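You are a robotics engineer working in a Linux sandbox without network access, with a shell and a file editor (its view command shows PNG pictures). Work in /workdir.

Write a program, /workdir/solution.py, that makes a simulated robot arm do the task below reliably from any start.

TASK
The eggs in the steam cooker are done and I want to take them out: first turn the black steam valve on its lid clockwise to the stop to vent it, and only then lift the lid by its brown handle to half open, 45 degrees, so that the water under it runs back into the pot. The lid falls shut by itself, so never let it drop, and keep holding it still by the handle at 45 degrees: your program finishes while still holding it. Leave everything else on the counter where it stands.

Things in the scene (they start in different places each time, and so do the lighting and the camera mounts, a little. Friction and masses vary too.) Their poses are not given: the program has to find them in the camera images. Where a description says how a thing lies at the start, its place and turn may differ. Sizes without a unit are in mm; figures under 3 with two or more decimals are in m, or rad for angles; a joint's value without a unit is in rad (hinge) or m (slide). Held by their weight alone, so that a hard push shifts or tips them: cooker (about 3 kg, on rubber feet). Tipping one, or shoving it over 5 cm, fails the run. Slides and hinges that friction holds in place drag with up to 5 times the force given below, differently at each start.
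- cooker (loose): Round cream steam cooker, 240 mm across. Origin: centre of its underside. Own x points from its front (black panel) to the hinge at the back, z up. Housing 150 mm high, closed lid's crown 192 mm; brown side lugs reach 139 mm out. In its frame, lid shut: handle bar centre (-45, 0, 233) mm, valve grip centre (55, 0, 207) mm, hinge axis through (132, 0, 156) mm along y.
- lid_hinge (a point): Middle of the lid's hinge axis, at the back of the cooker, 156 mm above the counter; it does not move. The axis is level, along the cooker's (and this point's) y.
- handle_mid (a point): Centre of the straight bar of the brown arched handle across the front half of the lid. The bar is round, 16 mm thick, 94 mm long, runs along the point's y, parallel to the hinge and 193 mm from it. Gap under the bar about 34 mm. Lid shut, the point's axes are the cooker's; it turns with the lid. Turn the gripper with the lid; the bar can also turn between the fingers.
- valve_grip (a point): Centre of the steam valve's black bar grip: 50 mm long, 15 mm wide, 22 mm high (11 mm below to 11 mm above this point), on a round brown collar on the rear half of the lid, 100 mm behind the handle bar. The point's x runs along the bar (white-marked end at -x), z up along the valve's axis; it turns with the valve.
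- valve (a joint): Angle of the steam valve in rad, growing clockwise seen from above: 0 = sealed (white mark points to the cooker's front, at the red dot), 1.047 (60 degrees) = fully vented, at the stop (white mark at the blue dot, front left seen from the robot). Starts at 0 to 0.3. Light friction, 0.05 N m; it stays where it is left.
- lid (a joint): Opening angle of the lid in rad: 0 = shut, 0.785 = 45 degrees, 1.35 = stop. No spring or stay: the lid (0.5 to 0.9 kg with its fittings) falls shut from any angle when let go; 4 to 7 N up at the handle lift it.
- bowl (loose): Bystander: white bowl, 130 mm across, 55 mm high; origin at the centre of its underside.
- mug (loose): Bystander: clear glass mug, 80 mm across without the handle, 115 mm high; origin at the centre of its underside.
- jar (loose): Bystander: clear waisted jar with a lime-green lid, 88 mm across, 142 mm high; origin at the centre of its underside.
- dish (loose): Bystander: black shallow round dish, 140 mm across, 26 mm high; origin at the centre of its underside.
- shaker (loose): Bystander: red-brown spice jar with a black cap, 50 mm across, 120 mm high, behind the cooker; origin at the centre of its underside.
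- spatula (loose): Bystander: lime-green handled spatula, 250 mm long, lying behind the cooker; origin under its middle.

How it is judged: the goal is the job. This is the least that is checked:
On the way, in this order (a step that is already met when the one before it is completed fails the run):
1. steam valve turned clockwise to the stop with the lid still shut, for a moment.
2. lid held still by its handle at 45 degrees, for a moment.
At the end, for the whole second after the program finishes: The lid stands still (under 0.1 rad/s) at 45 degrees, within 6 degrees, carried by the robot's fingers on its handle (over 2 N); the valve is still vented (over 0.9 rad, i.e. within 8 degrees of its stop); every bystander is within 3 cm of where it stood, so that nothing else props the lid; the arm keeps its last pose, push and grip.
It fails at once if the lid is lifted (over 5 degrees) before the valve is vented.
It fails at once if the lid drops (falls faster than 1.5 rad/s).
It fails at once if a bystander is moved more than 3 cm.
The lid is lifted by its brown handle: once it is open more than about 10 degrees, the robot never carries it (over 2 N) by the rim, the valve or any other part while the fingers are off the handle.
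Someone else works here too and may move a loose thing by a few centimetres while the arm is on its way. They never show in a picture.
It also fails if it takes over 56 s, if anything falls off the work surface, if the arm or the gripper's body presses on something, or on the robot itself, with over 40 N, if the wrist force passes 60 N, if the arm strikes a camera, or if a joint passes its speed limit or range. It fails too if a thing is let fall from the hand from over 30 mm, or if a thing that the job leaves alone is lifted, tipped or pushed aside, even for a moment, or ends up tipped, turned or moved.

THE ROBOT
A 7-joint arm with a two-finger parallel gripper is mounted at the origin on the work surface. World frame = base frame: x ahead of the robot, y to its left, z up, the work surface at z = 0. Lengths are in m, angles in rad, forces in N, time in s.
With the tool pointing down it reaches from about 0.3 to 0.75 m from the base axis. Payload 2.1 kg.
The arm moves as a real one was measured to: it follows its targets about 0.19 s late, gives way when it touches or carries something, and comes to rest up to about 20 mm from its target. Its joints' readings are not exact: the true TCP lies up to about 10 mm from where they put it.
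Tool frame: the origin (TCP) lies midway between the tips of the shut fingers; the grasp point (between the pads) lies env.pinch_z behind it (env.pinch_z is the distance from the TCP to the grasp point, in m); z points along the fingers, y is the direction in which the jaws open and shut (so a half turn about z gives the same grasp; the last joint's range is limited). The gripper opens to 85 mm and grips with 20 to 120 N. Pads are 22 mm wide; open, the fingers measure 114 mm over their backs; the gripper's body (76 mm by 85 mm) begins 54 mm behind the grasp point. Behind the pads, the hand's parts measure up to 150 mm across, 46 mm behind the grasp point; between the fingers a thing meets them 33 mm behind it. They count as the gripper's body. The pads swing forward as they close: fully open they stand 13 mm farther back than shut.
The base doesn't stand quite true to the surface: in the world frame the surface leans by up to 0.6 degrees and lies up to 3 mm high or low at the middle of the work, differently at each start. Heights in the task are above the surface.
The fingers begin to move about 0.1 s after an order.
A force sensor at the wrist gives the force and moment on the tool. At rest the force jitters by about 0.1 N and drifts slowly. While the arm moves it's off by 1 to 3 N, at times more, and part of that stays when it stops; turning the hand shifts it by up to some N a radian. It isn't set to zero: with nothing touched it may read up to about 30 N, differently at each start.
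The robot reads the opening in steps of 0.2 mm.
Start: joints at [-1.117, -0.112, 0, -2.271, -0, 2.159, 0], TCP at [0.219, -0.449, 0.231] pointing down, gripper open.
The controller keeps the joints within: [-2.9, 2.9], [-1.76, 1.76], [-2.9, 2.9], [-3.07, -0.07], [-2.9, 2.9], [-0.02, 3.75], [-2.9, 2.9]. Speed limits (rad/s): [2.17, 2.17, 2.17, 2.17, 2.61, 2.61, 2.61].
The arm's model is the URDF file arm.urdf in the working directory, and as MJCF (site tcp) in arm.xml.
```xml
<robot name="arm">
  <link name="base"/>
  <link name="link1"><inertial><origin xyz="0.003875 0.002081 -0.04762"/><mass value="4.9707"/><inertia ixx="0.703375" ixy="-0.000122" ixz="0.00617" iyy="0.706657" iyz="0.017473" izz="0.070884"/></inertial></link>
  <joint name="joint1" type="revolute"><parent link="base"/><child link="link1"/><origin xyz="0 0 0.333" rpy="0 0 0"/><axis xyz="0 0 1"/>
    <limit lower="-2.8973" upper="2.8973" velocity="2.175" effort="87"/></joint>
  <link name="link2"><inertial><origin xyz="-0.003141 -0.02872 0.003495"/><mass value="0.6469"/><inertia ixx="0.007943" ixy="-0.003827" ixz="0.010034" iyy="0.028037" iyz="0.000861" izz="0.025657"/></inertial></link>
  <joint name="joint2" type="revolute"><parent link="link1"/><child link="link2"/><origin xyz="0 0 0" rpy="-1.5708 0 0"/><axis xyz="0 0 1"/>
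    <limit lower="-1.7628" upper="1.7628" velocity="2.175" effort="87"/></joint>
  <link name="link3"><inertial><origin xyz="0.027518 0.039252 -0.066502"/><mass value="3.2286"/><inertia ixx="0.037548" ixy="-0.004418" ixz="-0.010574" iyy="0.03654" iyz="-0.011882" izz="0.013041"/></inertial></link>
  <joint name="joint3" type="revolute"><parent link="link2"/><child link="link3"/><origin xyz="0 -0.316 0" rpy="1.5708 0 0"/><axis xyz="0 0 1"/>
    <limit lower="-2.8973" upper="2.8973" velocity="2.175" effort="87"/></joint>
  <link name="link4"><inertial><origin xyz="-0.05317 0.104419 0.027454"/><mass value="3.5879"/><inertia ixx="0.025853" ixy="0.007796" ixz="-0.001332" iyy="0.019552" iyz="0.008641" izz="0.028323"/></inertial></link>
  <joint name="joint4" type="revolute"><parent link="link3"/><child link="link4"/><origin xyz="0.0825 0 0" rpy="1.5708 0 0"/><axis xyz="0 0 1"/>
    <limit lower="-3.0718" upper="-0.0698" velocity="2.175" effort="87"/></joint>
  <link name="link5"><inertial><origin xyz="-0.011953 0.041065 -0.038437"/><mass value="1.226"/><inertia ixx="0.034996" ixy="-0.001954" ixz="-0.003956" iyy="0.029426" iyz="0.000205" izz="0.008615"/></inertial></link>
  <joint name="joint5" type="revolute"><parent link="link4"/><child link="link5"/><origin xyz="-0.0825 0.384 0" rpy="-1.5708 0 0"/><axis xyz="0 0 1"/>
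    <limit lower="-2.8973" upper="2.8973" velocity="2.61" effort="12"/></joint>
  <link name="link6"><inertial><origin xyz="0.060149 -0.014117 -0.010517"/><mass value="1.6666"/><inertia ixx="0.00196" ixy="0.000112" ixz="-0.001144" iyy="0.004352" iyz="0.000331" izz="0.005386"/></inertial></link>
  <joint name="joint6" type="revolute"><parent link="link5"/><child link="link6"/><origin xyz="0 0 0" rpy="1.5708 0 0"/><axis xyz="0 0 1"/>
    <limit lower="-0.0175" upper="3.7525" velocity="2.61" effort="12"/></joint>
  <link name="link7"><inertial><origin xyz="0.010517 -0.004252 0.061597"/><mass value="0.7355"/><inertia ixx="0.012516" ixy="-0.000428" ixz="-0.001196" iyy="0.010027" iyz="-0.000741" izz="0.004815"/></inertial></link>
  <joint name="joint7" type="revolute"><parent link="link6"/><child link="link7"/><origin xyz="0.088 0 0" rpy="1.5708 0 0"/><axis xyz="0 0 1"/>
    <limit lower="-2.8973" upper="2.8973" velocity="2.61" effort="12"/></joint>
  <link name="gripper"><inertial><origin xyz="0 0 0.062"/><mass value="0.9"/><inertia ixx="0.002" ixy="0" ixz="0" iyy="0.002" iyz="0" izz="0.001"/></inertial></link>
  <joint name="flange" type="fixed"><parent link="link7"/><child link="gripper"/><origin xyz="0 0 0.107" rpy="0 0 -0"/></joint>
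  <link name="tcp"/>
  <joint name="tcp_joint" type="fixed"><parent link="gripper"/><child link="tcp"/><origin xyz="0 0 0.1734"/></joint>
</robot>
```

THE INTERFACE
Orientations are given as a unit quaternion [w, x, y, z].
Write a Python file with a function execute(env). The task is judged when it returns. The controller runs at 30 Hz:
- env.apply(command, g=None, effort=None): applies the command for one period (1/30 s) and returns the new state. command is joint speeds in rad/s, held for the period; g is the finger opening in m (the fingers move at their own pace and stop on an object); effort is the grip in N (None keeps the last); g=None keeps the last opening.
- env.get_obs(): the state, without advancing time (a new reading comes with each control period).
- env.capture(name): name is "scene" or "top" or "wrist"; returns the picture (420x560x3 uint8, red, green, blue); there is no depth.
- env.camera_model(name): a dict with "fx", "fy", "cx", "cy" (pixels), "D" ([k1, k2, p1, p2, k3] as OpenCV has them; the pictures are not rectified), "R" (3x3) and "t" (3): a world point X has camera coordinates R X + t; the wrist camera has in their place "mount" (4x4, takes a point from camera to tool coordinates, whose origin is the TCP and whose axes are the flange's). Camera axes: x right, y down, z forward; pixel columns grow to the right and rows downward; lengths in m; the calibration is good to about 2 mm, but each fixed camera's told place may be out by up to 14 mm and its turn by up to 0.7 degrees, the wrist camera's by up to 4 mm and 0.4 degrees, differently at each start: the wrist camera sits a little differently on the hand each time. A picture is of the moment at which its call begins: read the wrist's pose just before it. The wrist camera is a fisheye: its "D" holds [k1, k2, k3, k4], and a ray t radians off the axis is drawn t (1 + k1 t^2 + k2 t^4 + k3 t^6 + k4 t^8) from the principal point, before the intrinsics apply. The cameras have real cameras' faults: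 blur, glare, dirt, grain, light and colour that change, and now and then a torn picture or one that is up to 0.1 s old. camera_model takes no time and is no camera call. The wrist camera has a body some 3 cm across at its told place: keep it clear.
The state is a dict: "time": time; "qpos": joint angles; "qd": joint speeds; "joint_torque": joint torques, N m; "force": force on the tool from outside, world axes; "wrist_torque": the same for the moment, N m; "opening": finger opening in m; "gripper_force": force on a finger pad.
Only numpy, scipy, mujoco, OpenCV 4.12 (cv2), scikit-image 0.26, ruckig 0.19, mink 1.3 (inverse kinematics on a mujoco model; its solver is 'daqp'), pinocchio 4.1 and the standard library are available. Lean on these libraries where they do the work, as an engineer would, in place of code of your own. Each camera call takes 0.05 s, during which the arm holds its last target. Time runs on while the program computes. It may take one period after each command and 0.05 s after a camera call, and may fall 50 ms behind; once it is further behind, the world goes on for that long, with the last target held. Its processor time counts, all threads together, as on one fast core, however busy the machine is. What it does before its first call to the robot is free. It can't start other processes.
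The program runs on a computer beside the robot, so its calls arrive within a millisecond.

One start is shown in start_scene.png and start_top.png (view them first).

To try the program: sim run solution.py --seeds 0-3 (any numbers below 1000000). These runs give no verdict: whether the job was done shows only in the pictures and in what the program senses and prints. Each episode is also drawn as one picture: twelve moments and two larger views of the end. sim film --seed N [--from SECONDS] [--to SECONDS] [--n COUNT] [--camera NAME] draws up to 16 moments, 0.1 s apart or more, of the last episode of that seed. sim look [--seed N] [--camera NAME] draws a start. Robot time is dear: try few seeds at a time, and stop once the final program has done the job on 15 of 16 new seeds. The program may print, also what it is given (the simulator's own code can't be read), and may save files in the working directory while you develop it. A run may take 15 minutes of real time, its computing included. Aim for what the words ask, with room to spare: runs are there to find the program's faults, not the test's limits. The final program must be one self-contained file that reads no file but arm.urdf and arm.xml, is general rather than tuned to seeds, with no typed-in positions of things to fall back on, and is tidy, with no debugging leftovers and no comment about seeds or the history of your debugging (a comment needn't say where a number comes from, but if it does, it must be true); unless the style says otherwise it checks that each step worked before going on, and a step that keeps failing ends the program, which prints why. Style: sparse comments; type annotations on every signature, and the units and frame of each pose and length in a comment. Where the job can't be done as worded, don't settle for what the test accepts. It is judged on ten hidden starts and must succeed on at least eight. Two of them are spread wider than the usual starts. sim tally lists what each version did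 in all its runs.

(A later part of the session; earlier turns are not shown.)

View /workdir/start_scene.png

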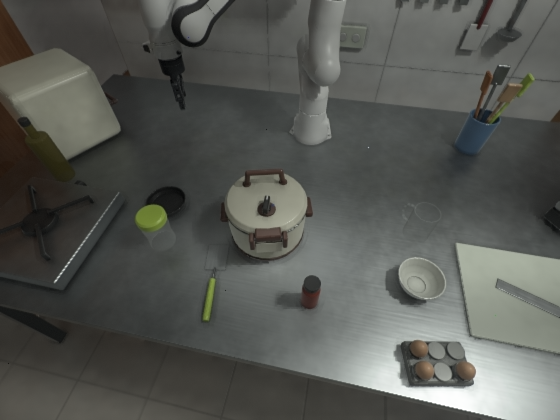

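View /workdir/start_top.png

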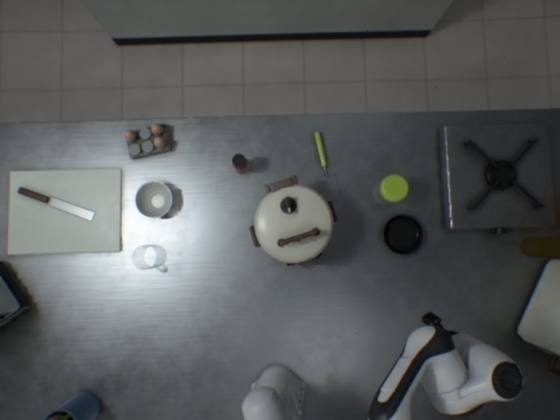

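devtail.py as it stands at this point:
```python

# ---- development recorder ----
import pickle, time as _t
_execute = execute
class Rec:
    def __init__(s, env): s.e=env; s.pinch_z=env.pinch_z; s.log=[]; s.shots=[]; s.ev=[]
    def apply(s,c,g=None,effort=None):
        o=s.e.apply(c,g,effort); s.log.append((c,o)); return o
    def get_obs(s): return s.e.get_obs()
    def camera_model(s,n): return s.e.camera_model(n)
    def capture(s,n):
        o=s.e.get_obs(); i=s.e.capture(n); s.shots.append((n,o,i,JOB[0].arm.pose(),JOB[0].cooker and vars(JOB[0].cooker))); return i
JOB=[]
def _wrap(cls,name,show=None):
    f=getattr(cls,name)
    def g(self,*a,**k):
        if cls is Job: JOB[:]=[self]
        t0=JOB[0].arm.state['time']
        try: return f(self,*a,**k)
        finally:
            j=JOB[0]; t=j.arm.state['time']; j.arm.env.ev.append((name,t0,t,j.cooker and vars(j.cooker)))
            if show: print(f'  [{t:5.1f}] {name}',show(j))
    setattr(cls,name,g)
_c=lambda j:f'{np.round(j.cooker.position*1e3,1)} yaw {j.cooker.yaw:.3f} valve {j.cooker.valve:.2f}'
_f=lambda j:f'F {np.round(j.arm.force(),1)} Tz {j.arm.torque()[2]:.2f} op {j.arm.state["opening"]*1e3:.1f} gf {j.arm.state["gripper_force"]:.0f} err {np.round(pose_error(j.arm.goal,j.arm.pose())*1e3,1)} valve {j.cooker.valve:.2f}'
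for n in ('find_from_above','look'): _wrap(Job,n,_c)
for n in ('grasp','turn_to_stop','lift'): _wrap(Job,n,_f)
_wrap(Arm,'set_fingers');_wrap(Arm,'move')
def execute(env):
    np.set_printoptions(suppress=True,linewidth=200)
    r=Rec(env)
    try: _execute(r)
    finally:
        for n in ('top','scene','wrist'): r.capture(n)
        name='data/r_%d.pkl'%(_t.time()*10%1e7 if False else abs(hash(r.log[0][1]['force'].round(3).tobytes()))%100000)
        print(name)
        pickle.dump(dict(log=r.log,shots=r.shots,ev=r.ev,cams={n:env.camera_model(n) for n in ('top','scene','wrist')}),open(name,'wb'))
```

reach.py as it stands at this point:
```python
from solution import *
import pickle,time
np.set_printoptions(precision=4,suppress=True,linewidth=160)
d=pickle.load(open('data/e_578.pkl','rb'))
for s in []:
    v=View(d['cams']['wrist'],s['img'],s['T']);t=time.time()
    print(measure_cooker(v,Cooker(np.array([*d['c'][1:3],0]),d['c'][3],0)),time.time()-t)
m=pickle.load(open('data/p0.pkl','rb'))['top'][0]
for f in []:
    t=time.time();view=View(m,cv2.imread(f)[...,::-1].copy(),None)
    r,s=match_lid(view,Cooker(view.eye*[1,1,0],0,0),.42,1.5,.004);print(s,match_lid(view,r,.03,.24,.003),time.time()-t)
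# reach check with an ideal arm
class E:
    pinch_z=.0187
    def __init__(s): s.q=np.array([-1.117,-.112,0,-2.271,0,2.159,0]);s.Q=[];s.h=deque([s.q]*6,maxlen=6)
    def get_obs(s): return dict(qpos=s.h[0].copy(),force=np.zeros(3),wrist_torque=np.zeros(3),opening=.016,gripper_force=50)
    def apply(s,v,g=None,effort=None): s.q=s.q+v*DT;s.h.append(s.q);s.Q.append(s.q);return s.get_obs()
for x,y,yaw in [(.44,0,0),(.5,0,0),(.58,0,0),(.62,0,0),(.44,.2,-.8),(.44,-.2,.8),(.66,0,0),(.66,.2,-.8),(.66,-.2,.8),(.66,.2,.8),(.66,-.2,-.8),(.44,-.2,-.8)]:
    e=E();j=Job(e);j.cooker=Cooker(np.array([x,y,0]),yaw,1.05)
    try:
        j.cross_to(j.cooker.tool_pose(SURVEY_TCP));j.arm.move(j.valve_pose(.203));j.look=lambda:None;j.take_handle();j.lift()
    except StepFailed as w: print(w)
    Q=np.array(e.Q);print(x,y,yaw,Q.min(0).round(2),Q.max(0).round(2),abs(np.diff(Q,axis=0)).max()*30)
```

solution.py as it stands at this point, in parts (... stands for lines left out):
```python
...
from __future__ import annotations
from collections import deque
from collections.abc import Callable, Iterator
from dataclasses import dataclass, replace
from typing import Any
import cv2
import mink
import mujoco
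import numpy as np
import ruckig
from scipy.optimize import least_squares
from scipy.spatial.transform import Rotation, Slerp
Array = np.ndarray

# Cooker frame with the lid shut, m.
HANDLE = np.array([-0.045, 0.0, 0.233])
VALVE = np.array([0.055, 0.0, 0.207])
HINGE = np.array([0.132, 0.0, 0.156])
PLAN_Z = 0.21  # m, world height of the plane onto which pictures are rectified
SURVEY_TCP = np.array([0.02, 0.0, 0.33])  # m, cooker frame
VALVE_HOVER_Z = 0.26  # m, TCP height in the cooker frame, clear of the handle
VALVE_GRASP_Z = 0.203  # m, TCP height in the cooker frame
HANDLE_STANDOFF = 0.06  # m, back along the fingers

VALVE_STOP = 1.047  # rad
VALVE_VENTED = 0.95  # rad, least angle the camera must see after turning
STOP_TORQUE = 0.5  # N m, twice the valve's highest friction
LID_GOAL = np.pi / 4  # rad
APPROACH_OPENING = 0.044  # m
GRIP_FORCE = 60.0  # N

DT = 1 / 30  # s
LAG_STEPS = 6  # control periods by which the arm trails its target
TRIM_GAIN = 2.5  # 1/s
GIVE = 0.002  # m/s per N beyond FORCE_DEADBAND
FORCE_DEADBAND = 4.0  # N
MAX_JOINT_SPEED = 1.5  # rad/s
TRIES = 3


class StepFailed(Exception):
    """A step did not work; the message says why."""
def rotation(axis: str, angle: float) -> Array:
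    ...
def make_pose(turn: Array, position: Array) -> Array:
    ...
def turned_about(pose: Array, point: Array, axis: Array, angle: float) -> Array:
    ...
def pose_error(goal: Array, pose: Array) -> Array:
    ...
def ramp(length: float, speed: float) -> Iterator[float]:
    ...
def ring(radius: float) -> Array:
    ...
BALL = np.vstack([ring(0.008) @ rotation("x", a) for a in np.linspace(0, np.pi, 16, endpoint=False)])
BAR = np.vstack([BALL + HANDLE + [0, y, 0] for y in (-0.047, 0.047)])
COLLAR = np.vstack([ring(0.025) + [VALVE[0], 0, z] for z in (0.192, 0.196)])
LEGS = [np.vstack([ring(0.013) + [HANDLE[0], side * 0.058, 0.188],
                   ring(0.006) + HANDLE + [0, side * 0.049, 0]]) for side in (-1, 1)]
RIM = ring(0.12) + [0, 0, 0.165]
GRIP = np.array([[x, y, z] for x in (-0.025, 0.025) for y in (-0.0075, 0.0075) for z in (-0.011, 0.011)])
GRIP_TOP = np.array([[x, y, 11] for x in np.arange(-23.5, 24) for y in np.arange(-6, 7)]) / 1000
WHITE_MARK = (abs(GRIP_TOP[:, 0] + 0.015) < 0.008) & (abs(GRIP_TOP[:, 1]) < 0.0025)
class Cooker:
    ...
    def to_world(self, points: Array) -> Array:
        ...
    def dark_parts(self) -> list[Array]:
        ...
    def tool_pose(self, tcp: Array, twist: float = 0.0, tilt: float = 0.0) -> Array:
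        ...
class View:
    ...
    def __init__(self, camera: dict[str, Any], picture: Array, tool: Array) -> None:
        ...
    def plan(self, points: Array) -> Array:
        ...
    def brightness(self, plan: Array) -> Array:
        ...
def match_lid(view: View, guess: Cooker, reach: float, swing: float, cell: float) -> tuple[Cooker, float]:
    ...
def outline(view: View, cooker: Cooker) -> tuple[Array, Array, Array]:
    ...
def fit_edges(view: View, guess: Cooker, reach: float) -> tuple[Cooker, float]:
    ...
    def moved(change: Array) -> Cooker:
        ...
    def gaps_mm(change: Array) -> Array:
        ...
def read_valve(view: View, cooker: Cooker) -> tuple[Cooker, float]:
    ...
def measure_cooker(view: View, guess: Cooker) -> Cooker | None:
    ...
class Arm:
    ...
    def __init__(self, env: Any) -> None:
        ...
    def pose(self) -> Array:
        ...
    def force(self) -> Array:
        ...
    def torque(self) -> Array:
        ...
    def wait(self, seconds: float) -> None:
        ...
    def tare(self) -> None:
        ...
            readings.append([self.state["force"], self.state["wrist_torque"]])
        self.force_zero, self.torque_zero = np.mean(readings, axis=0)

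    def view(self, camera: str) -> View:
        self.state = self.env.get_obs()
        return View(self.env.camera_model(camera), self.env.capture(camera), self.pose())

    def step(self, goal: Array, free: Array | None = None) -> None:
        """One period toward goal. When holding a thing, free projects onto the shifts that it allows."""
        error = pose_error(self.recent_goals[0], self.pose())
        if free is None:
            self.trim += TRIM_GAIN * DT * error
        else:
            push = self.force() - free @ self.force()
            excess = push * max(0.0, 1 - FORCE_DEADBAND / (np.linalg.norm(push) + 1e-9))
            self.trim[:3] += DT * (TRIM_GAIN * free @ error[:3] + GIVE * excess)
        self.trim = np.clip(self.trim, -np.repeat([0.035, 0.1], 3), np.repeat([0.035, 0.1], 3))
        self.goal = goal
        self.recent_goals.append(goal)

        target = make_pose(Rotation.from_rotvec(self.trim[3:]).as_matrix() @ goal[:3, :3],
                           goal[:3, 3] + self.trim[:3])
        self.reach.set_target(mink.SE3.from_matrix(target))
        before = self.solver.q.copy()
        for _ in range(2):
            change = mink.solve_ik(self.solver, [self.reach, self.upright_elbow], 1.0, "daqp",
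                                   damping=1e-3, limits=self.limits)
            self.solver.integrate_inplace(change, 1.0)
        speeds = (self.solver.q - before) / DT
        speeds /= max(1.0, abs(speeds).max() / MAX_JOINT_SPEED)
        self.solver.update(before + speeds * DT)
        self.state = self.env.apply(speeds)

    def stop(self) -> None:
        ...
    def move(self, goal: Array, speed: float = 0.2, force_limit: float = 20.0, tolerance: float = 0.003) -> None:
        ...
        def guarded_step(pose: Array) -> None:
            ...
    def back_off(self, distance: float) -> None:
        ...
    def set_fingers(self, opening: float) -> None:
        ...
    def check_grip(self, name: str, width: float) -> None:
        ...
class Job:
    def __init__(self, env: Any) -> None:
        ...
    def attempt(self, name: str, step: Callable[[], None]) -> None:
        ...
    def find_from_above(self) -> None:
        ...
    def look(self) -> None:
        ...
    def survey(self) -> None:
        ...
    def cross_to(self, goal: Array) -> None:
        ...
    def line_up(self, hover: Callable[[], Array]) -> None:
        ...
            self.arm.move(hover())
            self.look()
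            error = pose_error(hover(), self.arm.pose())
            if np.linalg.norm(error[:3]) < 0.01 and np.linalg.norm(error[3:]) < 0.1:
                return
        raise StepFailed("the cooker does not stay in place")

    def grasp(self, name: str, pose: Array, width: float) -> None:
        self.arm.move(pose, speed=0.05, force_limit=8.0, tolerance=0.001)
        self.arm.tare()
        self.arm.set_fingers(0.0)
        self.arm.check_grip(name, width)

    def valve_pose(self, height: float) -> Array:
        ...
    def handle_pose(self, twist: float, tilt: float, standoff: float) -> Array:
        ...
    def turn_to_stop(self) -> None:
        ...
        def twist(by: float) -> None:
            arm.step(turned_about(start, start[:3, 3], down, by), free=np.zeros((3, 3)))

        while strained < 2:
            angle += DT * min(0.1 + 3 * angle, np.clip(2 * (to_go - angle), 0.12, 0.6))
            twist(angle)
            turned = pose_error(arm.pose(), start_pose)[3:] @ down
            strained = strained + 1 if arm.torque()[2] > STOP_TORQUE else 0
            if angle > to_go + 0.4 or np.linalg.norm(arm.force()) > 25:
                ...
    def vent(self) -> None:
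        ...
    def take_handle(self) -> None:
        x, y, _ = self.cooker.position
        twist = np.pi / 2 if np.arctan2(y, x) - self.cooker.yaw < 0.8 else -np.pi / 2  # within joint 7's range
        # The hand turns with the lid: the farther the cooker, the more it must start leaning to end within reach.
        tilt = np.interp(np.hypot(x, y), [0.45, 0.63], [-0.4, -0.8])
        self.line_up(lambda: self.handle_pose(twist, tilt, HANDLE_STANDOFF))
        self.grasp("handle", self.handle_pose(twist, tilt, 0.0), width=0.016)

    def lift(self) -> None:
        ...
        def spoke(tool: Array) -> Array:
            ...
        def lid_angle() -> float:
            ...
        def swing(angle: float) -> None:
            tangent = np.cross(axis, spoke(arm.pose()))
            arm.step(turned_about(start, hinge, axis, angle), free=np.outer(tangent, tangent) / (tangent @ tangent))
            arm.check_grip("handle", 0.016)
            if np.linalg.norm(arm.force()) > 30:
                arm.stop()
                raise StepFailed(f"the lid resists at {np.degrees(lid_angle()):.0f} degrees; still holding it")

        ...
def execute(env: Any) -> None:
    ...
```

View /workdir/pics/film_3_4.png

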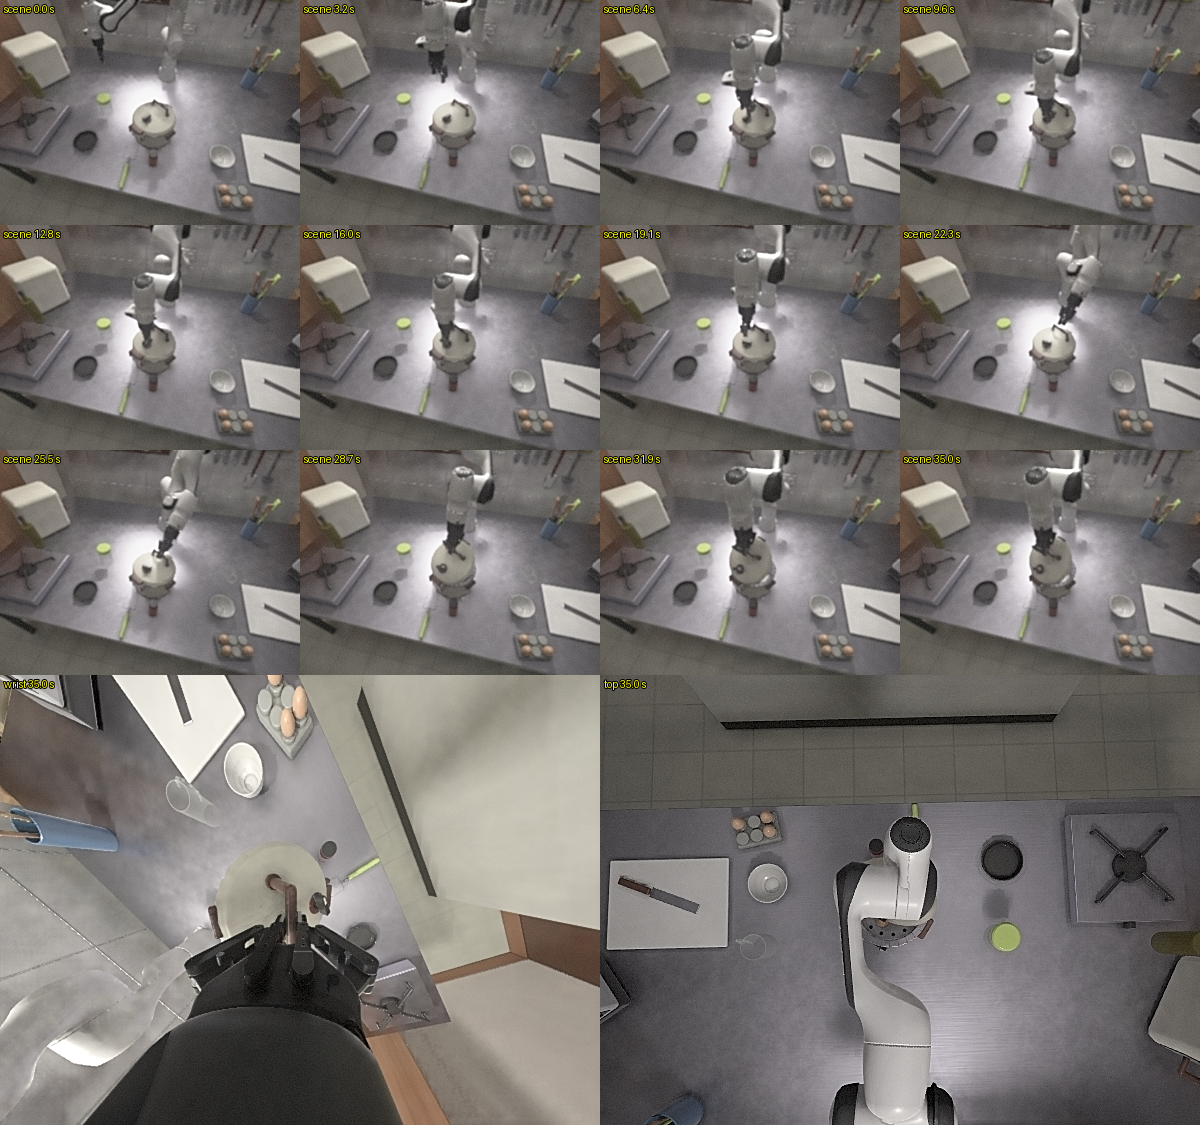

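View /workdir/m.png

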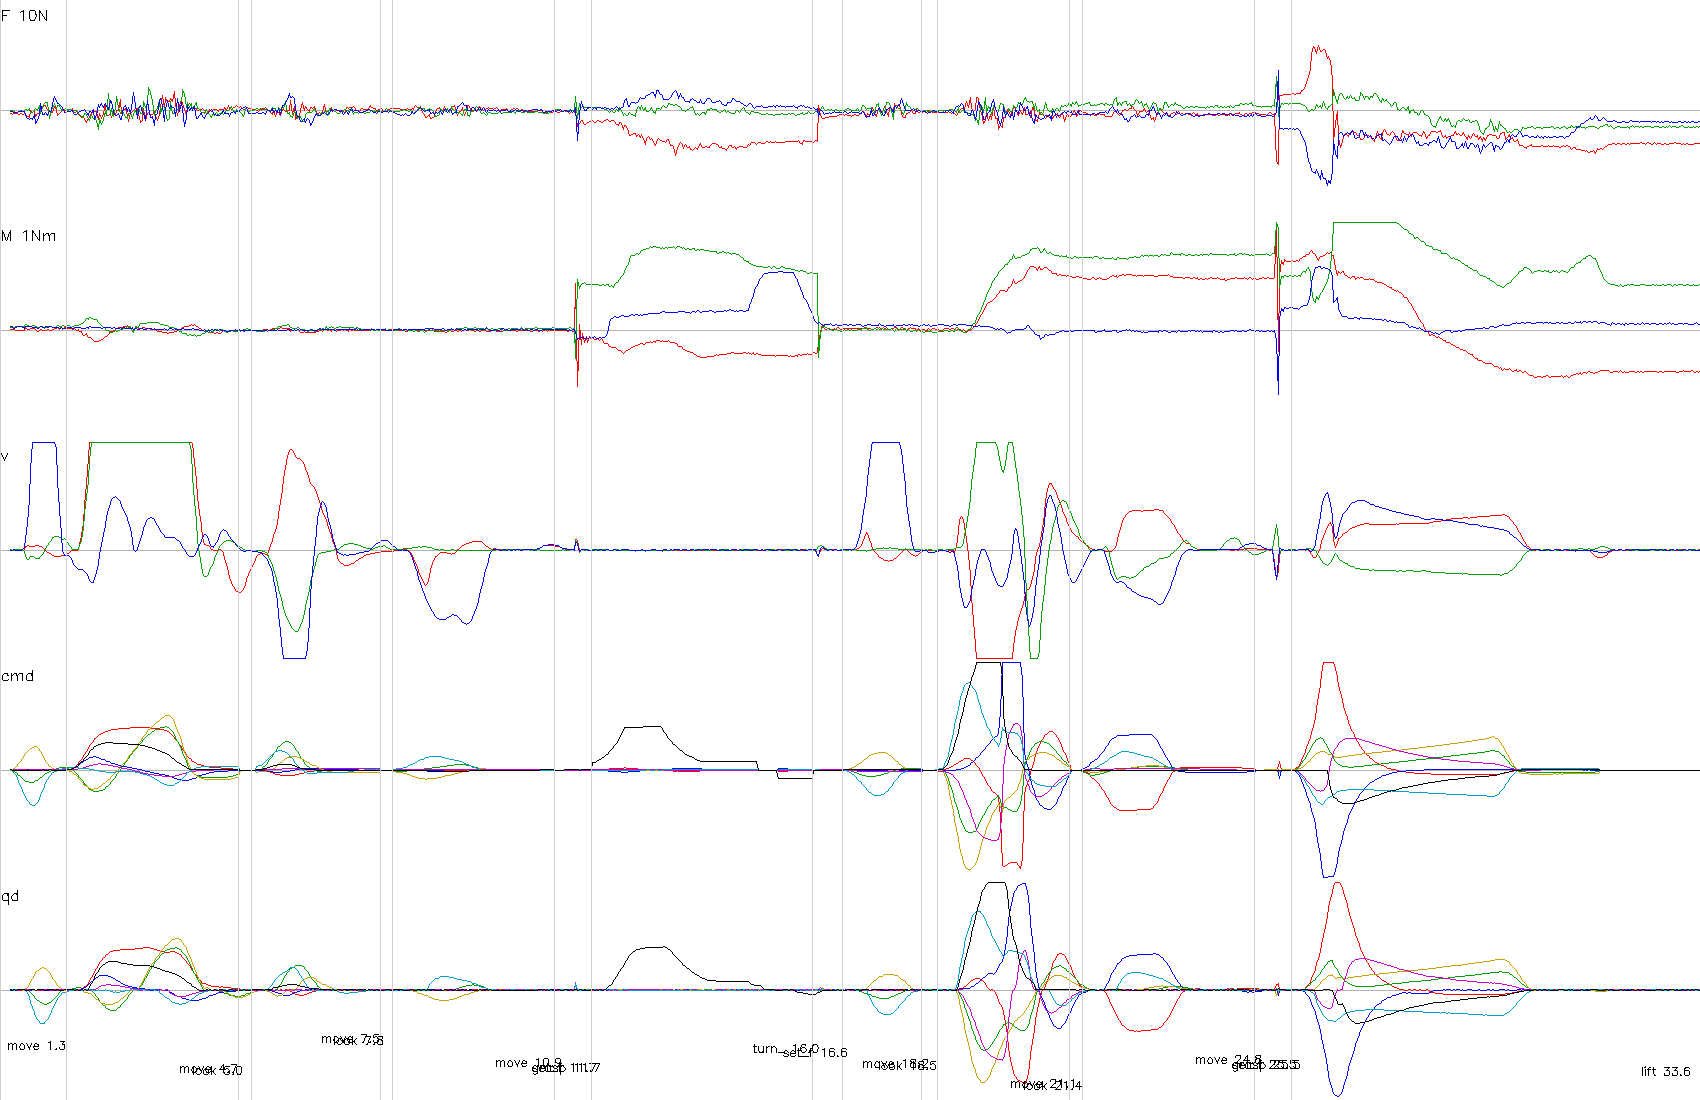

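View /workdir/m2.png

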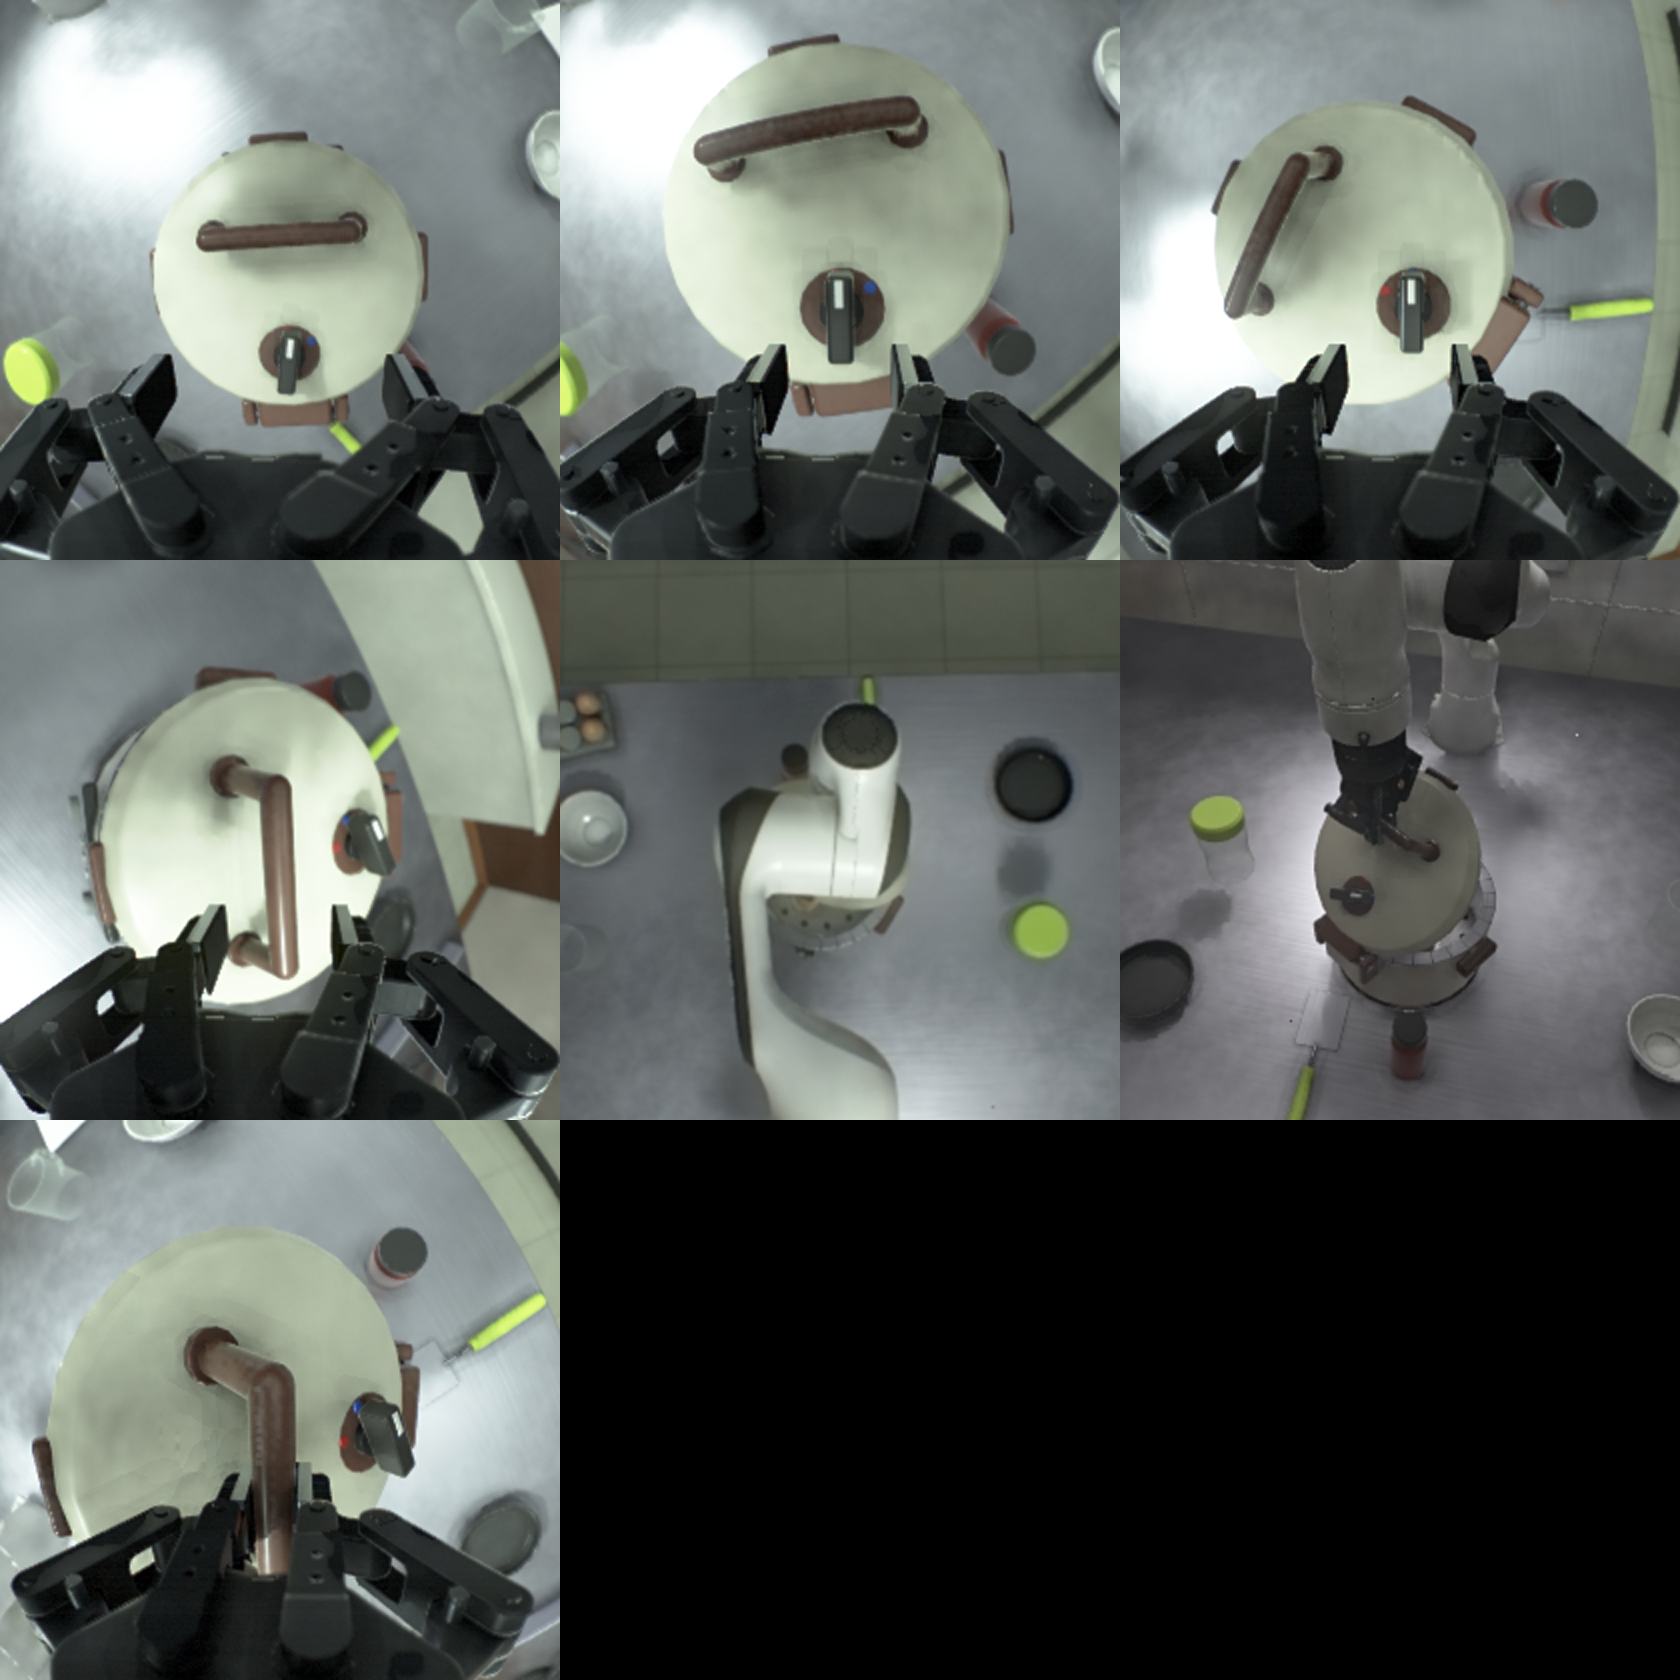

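```bash
cd /workdir; python - <<'E'
s=open('solution.py').read()
def r(a,b):
    global s
    assert s.count(a)==1,a
    s=s.replace(a,b)
r("self.cooker.yaw < 0.8 else -np.pi / 2  # within joint 7's range","self.cooker.yaw < 0.15 else -np.pi / 2  # spares joint 7's range")
r('''        self.line_up(lambda: self.handle_pose(twist, tilt, HANDLE_STANDOFF))
''','''        self.arm.move(self.cooker.tool_pose(TRANSIT_TCP, twist), speed=0.28, tolerance=0.05)
        self.line_up(lambda: self.handle_pose(twist, tilt, HANDLE_STANDOFF))
''')
r('''VALVE_HOVER_Z =''','''TRANSIT_TCP = np.array([-0.03, 0.0, 0.30])  # m, cooker frame
VALVE_HOVER_Z =''')
r("FORCE_DEADBAND = 4.0","FORCE_DEADBAND = 2.0")
r('''GRIP_FORCE = 60.0  # N
''','''GRIP_FORCE = 60.0  # N
LID_LOAD = np.array([0.0, 0.0, -5.5])  # N on the hand, world; an upright pull leaves the cooker standing firm
''')
r('''    def step(self, goal: Array, free: Array | None = None) -> None:
        """One period toward goal. When holding a thing, free projects onto the shifts that it allows."""''','''    def step(self, goal: Array, free: Array | None = None, load: Array | float = 0.0) -> None:
        """One period toward goal.

        When holding a thing, free projects onto the shifts that it allows; in the other
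        directions the hand gives way until it feels only load (N, world axes).
        """''')
r("push = self.force() - free @ self.force()","push = (np.eye(3) - free) @ (self.force() - load)")
r('''            arm.step(turned_about(start, hinge, axis, angle), free=np.outer(tangent, tangent) / (tangent @ tangent))
''','''            along_arc = np.outer(tangent, tangent) / (tangent @ tangent)
            arm.step(turned_about(start, hinge, axis, angle), along_arc, LID_LOAD)
''')
r('''            strained = strained + 1 if arm.torque()[2] > STOP_TORQUE else 0
            if angle > to_go + 0.4 or np.linalg.norm(arm.force()) > 25:''','''            strained = strained + 1 if arm.torque()[2] > STOP_TORQUE and turned > to_go - 0.25 else 0
            if angle > to_go + 0.4 or arm.torque()[2] > 3 * STOP_TORQUE or np.linalg.norm(arm.force()) > 25:''')
r("force_limit=8.0, tolerance=0.001)","force_limit=8.0, tolerance=0.0015)")
r('''        self.arm.tare()
''','''        self.arm.tare()
        self.check_unmoved()
''')
r('''    def grasp(self''','''    def check_unmoved(self) -> None:
        seen, score = match_lid(self.arm.view("wrist"), self.cooker, reach=0.05, swing=0.12, cell=0.002)
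        print("  unmoved", np.round(1000 * (seen.position - self.cooker.position)), round(seen.yaw - self.cooker.yaw, 2), round(score, 2))

    def grasp(self''')
open('solution.py','w').write(s)
s=open('devtail.py').read()
s=s.replace("_wrap(Arm,'set_fingers')","_l=Job.lift\ndef _lift(j): j.arm.env.capture('wrist');_l(j)\nJob.lift=_lift\n_wrap(Arm,'set_fingers')")
s=s.replace("        print(name)","        Q=np.array([l[1]['qpos'] for l in r.log]);print(name,Q.min(0).round(2),Q.max(0).round(2))")
open('devtail.py','w').write(s)
s=open('reach.py').read().replace("j.look=lambda:None;","j.look=j.check_unmoved=lambda:None;").replace("(.44,0,0),","(.55,0,-.14),(.63,0,-.14),(.63,0,.16),(.63,0,-.16),(.63,0,.5),(.63,0,-.5),(.47,0,-.14),(.44,0,0),")
open('reach.py','w').write(s)
E
python reach.py | grep -v holding; cat solution.py devtail.py > dev.py; sim run dev.py --seeds 1-4
```

```text
0.55 0 -0.14 [-1.12 -0.53 -0.09 -2.85 -0.67  1.59 -0.  ] [ 0.08  0.28  0.12 -1.47  0.04  3.1   2.29] 1.3726633000263666
0.63 0 -0.14 [-1.55 -0.31 -0.03 -2.7  -0.91  1.75  0.  ] [ 0.02  0.46  1.46 -1.33  0.03  3.43  2.59] 1.5000000000000013
0.63 0 0.16 [-1.12 -0.33 -0.68 -2.67 -0.02  1.74 -0.36] [ 0.81  0.46  0.1  -1.32  1.9   3.3   1.42] 1.5000000000000013
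0.63 0 -0.16 [-1.12 -0.33 -0.05 -2.67 -1.9   1.74 -1.42] [ 0.03  0.46  0.68 -1.32  0.03  3.3   1.19] 1.5000000000000013
0.63 0 0.5 [-1.12 -0.28 -0.13 -2.52 -0.02  1.75 -0.48] [ 0.06  0.45  0.1  -1.35  1.44  2.75  1.11] 1.5000000000000013
0.63 0 -0.5 [-1.12 -0.27 -0.03 -2.52 -1.44  1.75 -1.11] [ 0.13  0.45  0.13 -1.35  0.03  2.75  1.51] 1.5000000000000013
0.47 0 -0.14 [-1.12 -0.77 -0.02 -2.9  -0.19  1.45 -0.02] [ 0.05  0.17  0.13 -1.62  0.05  2.79  1.9 ] 1.0238654378024625
0.44 0 0 [-1.12 -0.88  0.   -2.96 -0.    1.42 -0.07] [-0.    0.12  0.13 -1.69  0.06  2.7   1.57] 0.9376505250626677
0.5 0 0 [-1.12 -0.69 -0.   -2.89 -0.    1.5  -0.04] [ 0.    0.22  0.12 -1.56  0.05  2.93  1.57] 1.209911732012987
0.58 0 0 [-1.12 -0.43 -0.02 -2.83 -0.01  1.65 -0.01] [ 0.02  0.33  0.11 -1.41  0.03  3.26  1.57] 1.4943872660609347
0.62 0 0 [-1.12 -0.29 -0.03 -2.79 -0.01  1.72 -0.  ] [ 0.03  0.43  0.11 -1.34  0.03  3.41  1.57] 1.4999999999999947
0.44 0.2 -0.8 [-1.12 -0.63 -0.04 -2.51 -0.6   1.69 -0.63] [ 0.77 -0.05  0.2  -1.92  0.26  2.23  2.17] 1.1963102302260697
0.44 -0.2 0.8 [-1.12 -0.3  -0.12 -2.44 -0.26  1.69 -1.19] [-0.2  -0.05  0.06 -1.92  0.6   2.23  0.63] 0.9754446102933755
0.66 0 0 [-1.12 -0.25 -0.04 -2.69 -0.02  1.67  0.  ] [ 0.03  0.57  0.1  -1.11  0.02  3.42  1.57] 1.4999999999999947
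0.66 0.2 -0.8 [-1.12 -0.37 -0.04 -2.32 -0.98  1.65 -0.54] [ 0.66  0.58  0.14 -1.08  0.05  2.16  2.07] 1.2231499250770483
0.66 -0.2 0.8 [-1.12 -0.18 -0.04 -2.27 -0.03  1.65 -1.07] [-0.2   0.58  0.08 -1.08  0.98  2.16  0.54] 1.133583314032135
0.66 0.2 0.8 [-1.12 -0.38 -0.04 -2.33 -0.02  1.57 -0.49] [ 0.35  0.68  0.11 -0.88  1.36  2.74  1.1 ] 1.5000000000000013
0.66 -0.2 -0.8 [-1.12 -0.17 -0.04 -2.33 -1.36  1.57 -1.1 ] [-0.16  0.68  0.09 -0.88  0.02  2.74  1.52] 1.5000000000000013
0.44 -0.2 -0.8 [-1.12 -0.68 -0.05 -2.83 -0.51  1.49 -1.29] [-0.31  0.17  0.11 -1.62  0.09  2.74  1.39] 1.246207444241001
seed 1: ran (37.15 s, 0.13 s of it while the program computed)
  peaks (forces smoothed over 0.04 s; joint_speed as a share of its limit): {'wrist_N': 9.64, 'joint_speed': 0.53}
  printed:
      [  0.0] find_from_above [507.3 113.9   0. ] yaw -0.060 valve 0.00
      [  5.1] look [526.9  85.    0.4] yaw 0.016 valve 0.15
      [  8.0] look [523.6  84.5  -0.4] yaw 0.014 valve 0.17
      unmoved [-2.  2.  0.] 0.0 0.4
      [ 12.1] grasp F [ 1.2  0.8 -1.4] Tz -0.03 op 13.6 gf 61 err [-1.5 -4.1  0.8 -6.2  4.5  0.5] valve 0.17
      [ 16.3] turn_to_stop F [-1.4 -1.3 -0.2] Tz 0.22 op 13.6 gf 61 err [ 0.1 -1.8  0.8 -5.7  3.1 39. ] valve 1.07
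      [ 18.8] look [521.9  84.5   0.5] yaw 0.011 valve 1.01
    valve at its stop, seen at 58 degrees
      [ 23.2] look [518.1  95.4  -0.5] yaw 0.032 valve 1.15
      [ 24.4] look [518.7  95.6  -0.2] yaw 0.033 valve 1.14
      unmoved [-2.  2.  0.] 0.06 0.35
      [ 28.6] grasp F [ 3.8  0.3 -1.5] Tz 0.11 op 14.2 gf 58 err [-0.6 -0.6 -1.  -2.9  4.5  0.7] valve 1.14
    holding the lid at 45.7 degrees
      [ 35.7] lift F [-0.7 -3.2 -5.3] Tz -0.06 op 14.2 gf 59 err [-4.8 13.8  1.3 22.4 15.4 16.3] valve 1.14
    data/r_22114.pkl [-1.12 -0.67 -0.06 -2.93 -0.48  1.61 -0.  ] [ 0.25  0.27  0.15 -1.54  0.07  3.02  2.15]
seed 2: ran (36.4 s, 0.08 s of it while the program computed)
  peaks (forces smoothed over 0.04 s; joint_speed as a share of its limit): {'wrist_N': 9.54, 'joint_speed': 0.5}
  printed:
      [  0.0] find_from_above [501.2 -23.3   0. ] yaw -0.060 valve 0.00
      [  4.8] look [501.1 -38.7  -1.7] yaw 0.030 valve 0.06
      [  7.3] look [499.4 -38.   -2.1] yaw 0.033 valve 0.07
      unmoved [0. 0. 0.] 0.0 0.47
      [ 11.4] grasp F [ 0.4 -0.3  0. ] Tz 0.15 op 13.6 gf 61 err [-0.7 -1.   0.7 -2.   1.1 -1.1] valve 0.07
      [ 15.8] turn_to_stop F [-1.6 -1.7  0. ] Tz 0.25 op 13.6 gf 60 err [ 1.1  2.   0.7 -1.6  0.1 35.2] valve 1.07
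      [ 18.2] look [499.8 -40.8  -1.2] yaw 0.031 valve 1.03
    valve at its stop, seen at 59 degrees
      [ 22.5] look [496.4 -34.7   0.5] yaw 0.041 valve 1.15
      unmoved [0. 0. 0.] 0.0 0.41
      [ 26.6] grasp F [ 4.1 -0.7 -4.2] Tz -0.01 op 14.2 gf 59 err [-0.   0.6  1.8 -3.5 -2.8  1.1] valve 1.15
    holding the lid at 45.7 degrees
      [ 35.0] lift F [-1.4 -1.6 -5.7] Tz -0.26 op 14.2 gf 59 err [ -1.9  11.4   2.6  -8.9 -16.4   4.1] valve 1.15
    data/r_21333.pkl [-1.12 -0.76 -0.04 -2.95 -0.02  1.52 -0.04] [-0.05  0.26  0.12 -1.55  0.24  2.93  1.47]
seed 3: ran (36.43 s, 0.18 s of it while the program computed)
  peaks (forces smoothed over 0.04 s; joint_speed as a share of its limit): {'wrist_N': 9.8, 'joint_speed': 0.55}
  printed:
      [  0.0] find_from_above [531.3 -17.2   0. ] yaw -0.060 valve 0.00
      [  4.8] look [537.  -22.2   0.6] yaw -0.024 valve 0.14
      [  7.5] look [535.9 -21.2  -0.8] yaw -0.025 valve 0.12
      unmoved [-2.  0.  0.] 0.0 0.39
      [ 10.4] grasp F [-0.3  0.5  1.8] Tz -0.06 op 13.4 gf 62 err [-1.1 -1.3  1.   2.8  1.9 -6. ] valve 0.12
      [ 14.9] turn_to_stop F [-1.9 -0.6  0.4] Tz 0.21 op 13.4 gf 62 err [-0.7 -0.5  0.9  4.4  1.6  6.3] valve 1.07
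      [ 17.3] look [537.  -21.4  -0.1] yaw -0.031 valve 1.01
    valve at its stop, seen at 58 degrees
      [ 21.0] look [533.  -11.7   1.6] yaw -0.012 valve 1.13
      [ 22.6] look [533.6 -11.9   1.5] yaw -0.011 valve 1.15
      unmoved [0. 0. 0.] 0.0 0.37
      [ 26.8] grasp F [ 7.   0.8 -3.4] Tz 0.18 op 13.9 gf 59 err [ 1.  -0.5  0.  -0.9  1.9 -1.6] valve 1.15
    holding the lid at 45.5 degrees
      [ 35.0] lift F [-0.1 -1.5 -4.1] Tz -0.39 op 13.9 gf 60 err [-1.4 12.1  0.8 -3.5  5.3  2.8] valve 1.15
    data/r_46265.pkl [-1.12 -0.65 -0.   -2.94 -0.01  1.61 -0.  ] [-0.01  0.28  0.12 -1.51  0.06  3.09  1.58]
seed 4: ran (37.9 s, 0.28 s of it while the program computed)
  peaks (forces smoothed over 0.04 s; joint_speed as a share of its limit): {'wrist_N': 9.1, 'joint_speed': 0.58}
  printed:
      [  0.0] find_from_above [576.6   1.1   0. ] yaw -0.600 valve 0.00
      [  5.0] look [588.8 -14.5   0.8] yaw -0.547 valve 0.15
      [  7.8] look [586.2 -14.3  -0.6] yaw -0.546 valve 0.15
      unmoved [-2.  0.  0.] 0.0 0.35
      [ 11.6] grasp F [-1.6  0.3  0.3] Tz -0.11 op 13.6 gf 61 err [-1.2 -0.7  0.3 -1.4  4.7  0.4] valve 0.15
      [ 16.0] turn_to_stop F [-2.  -0.6 -0.6] Tz 0.21 op 13.6 gf 61 err [-0.3 -0.3  0.3 -4.2  2.9 11.7] valve 1.06
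      [ 18.4] look [588.  -14.2   0.4] yaw -0.550 valve 1.01
    valve at its stop, seen at 58 degrees
      [ 23.9] look [589.2  -2.9   0.8] yaw -0.518 valve 1.20
      unmoved [-4.  0.  0.] 0.0 0.29
      [ 28.1] grasp F [ 7.  -0.  -4.4] Tz 0.62 op 14.2 gf 59 err [ 0.2 -1.9  0.9 -3.6  0.9 -3.3] valve 1.20
    holding the lid at 45.5 degrees
      [ 36.5] lift F [-2.3 -1.7 -5.4] Tz -0.25 op 14.2 gf 59 err [ 4.3 10.6  2.3 20.6 -7.6 17.2] valve 1.20
    data/r_87448.pkl [-1.12 -0.37 -0.03 -2.65 -1.21  1.72 -1.11] [ 0.12  0.33  0.14 -1.46  0.04  2.75  1.54]
seed 1 drawn, picture: /workdir/pics/film_7_1.png
seed 2 drawn, picture: /workdir/pics/film_7_2.png
seed 3 drawn, picture: /workdir/pics/film_7_3.png
seed 4 drawn, picture: /workdir/pics/film_7_4.png
4 run
```

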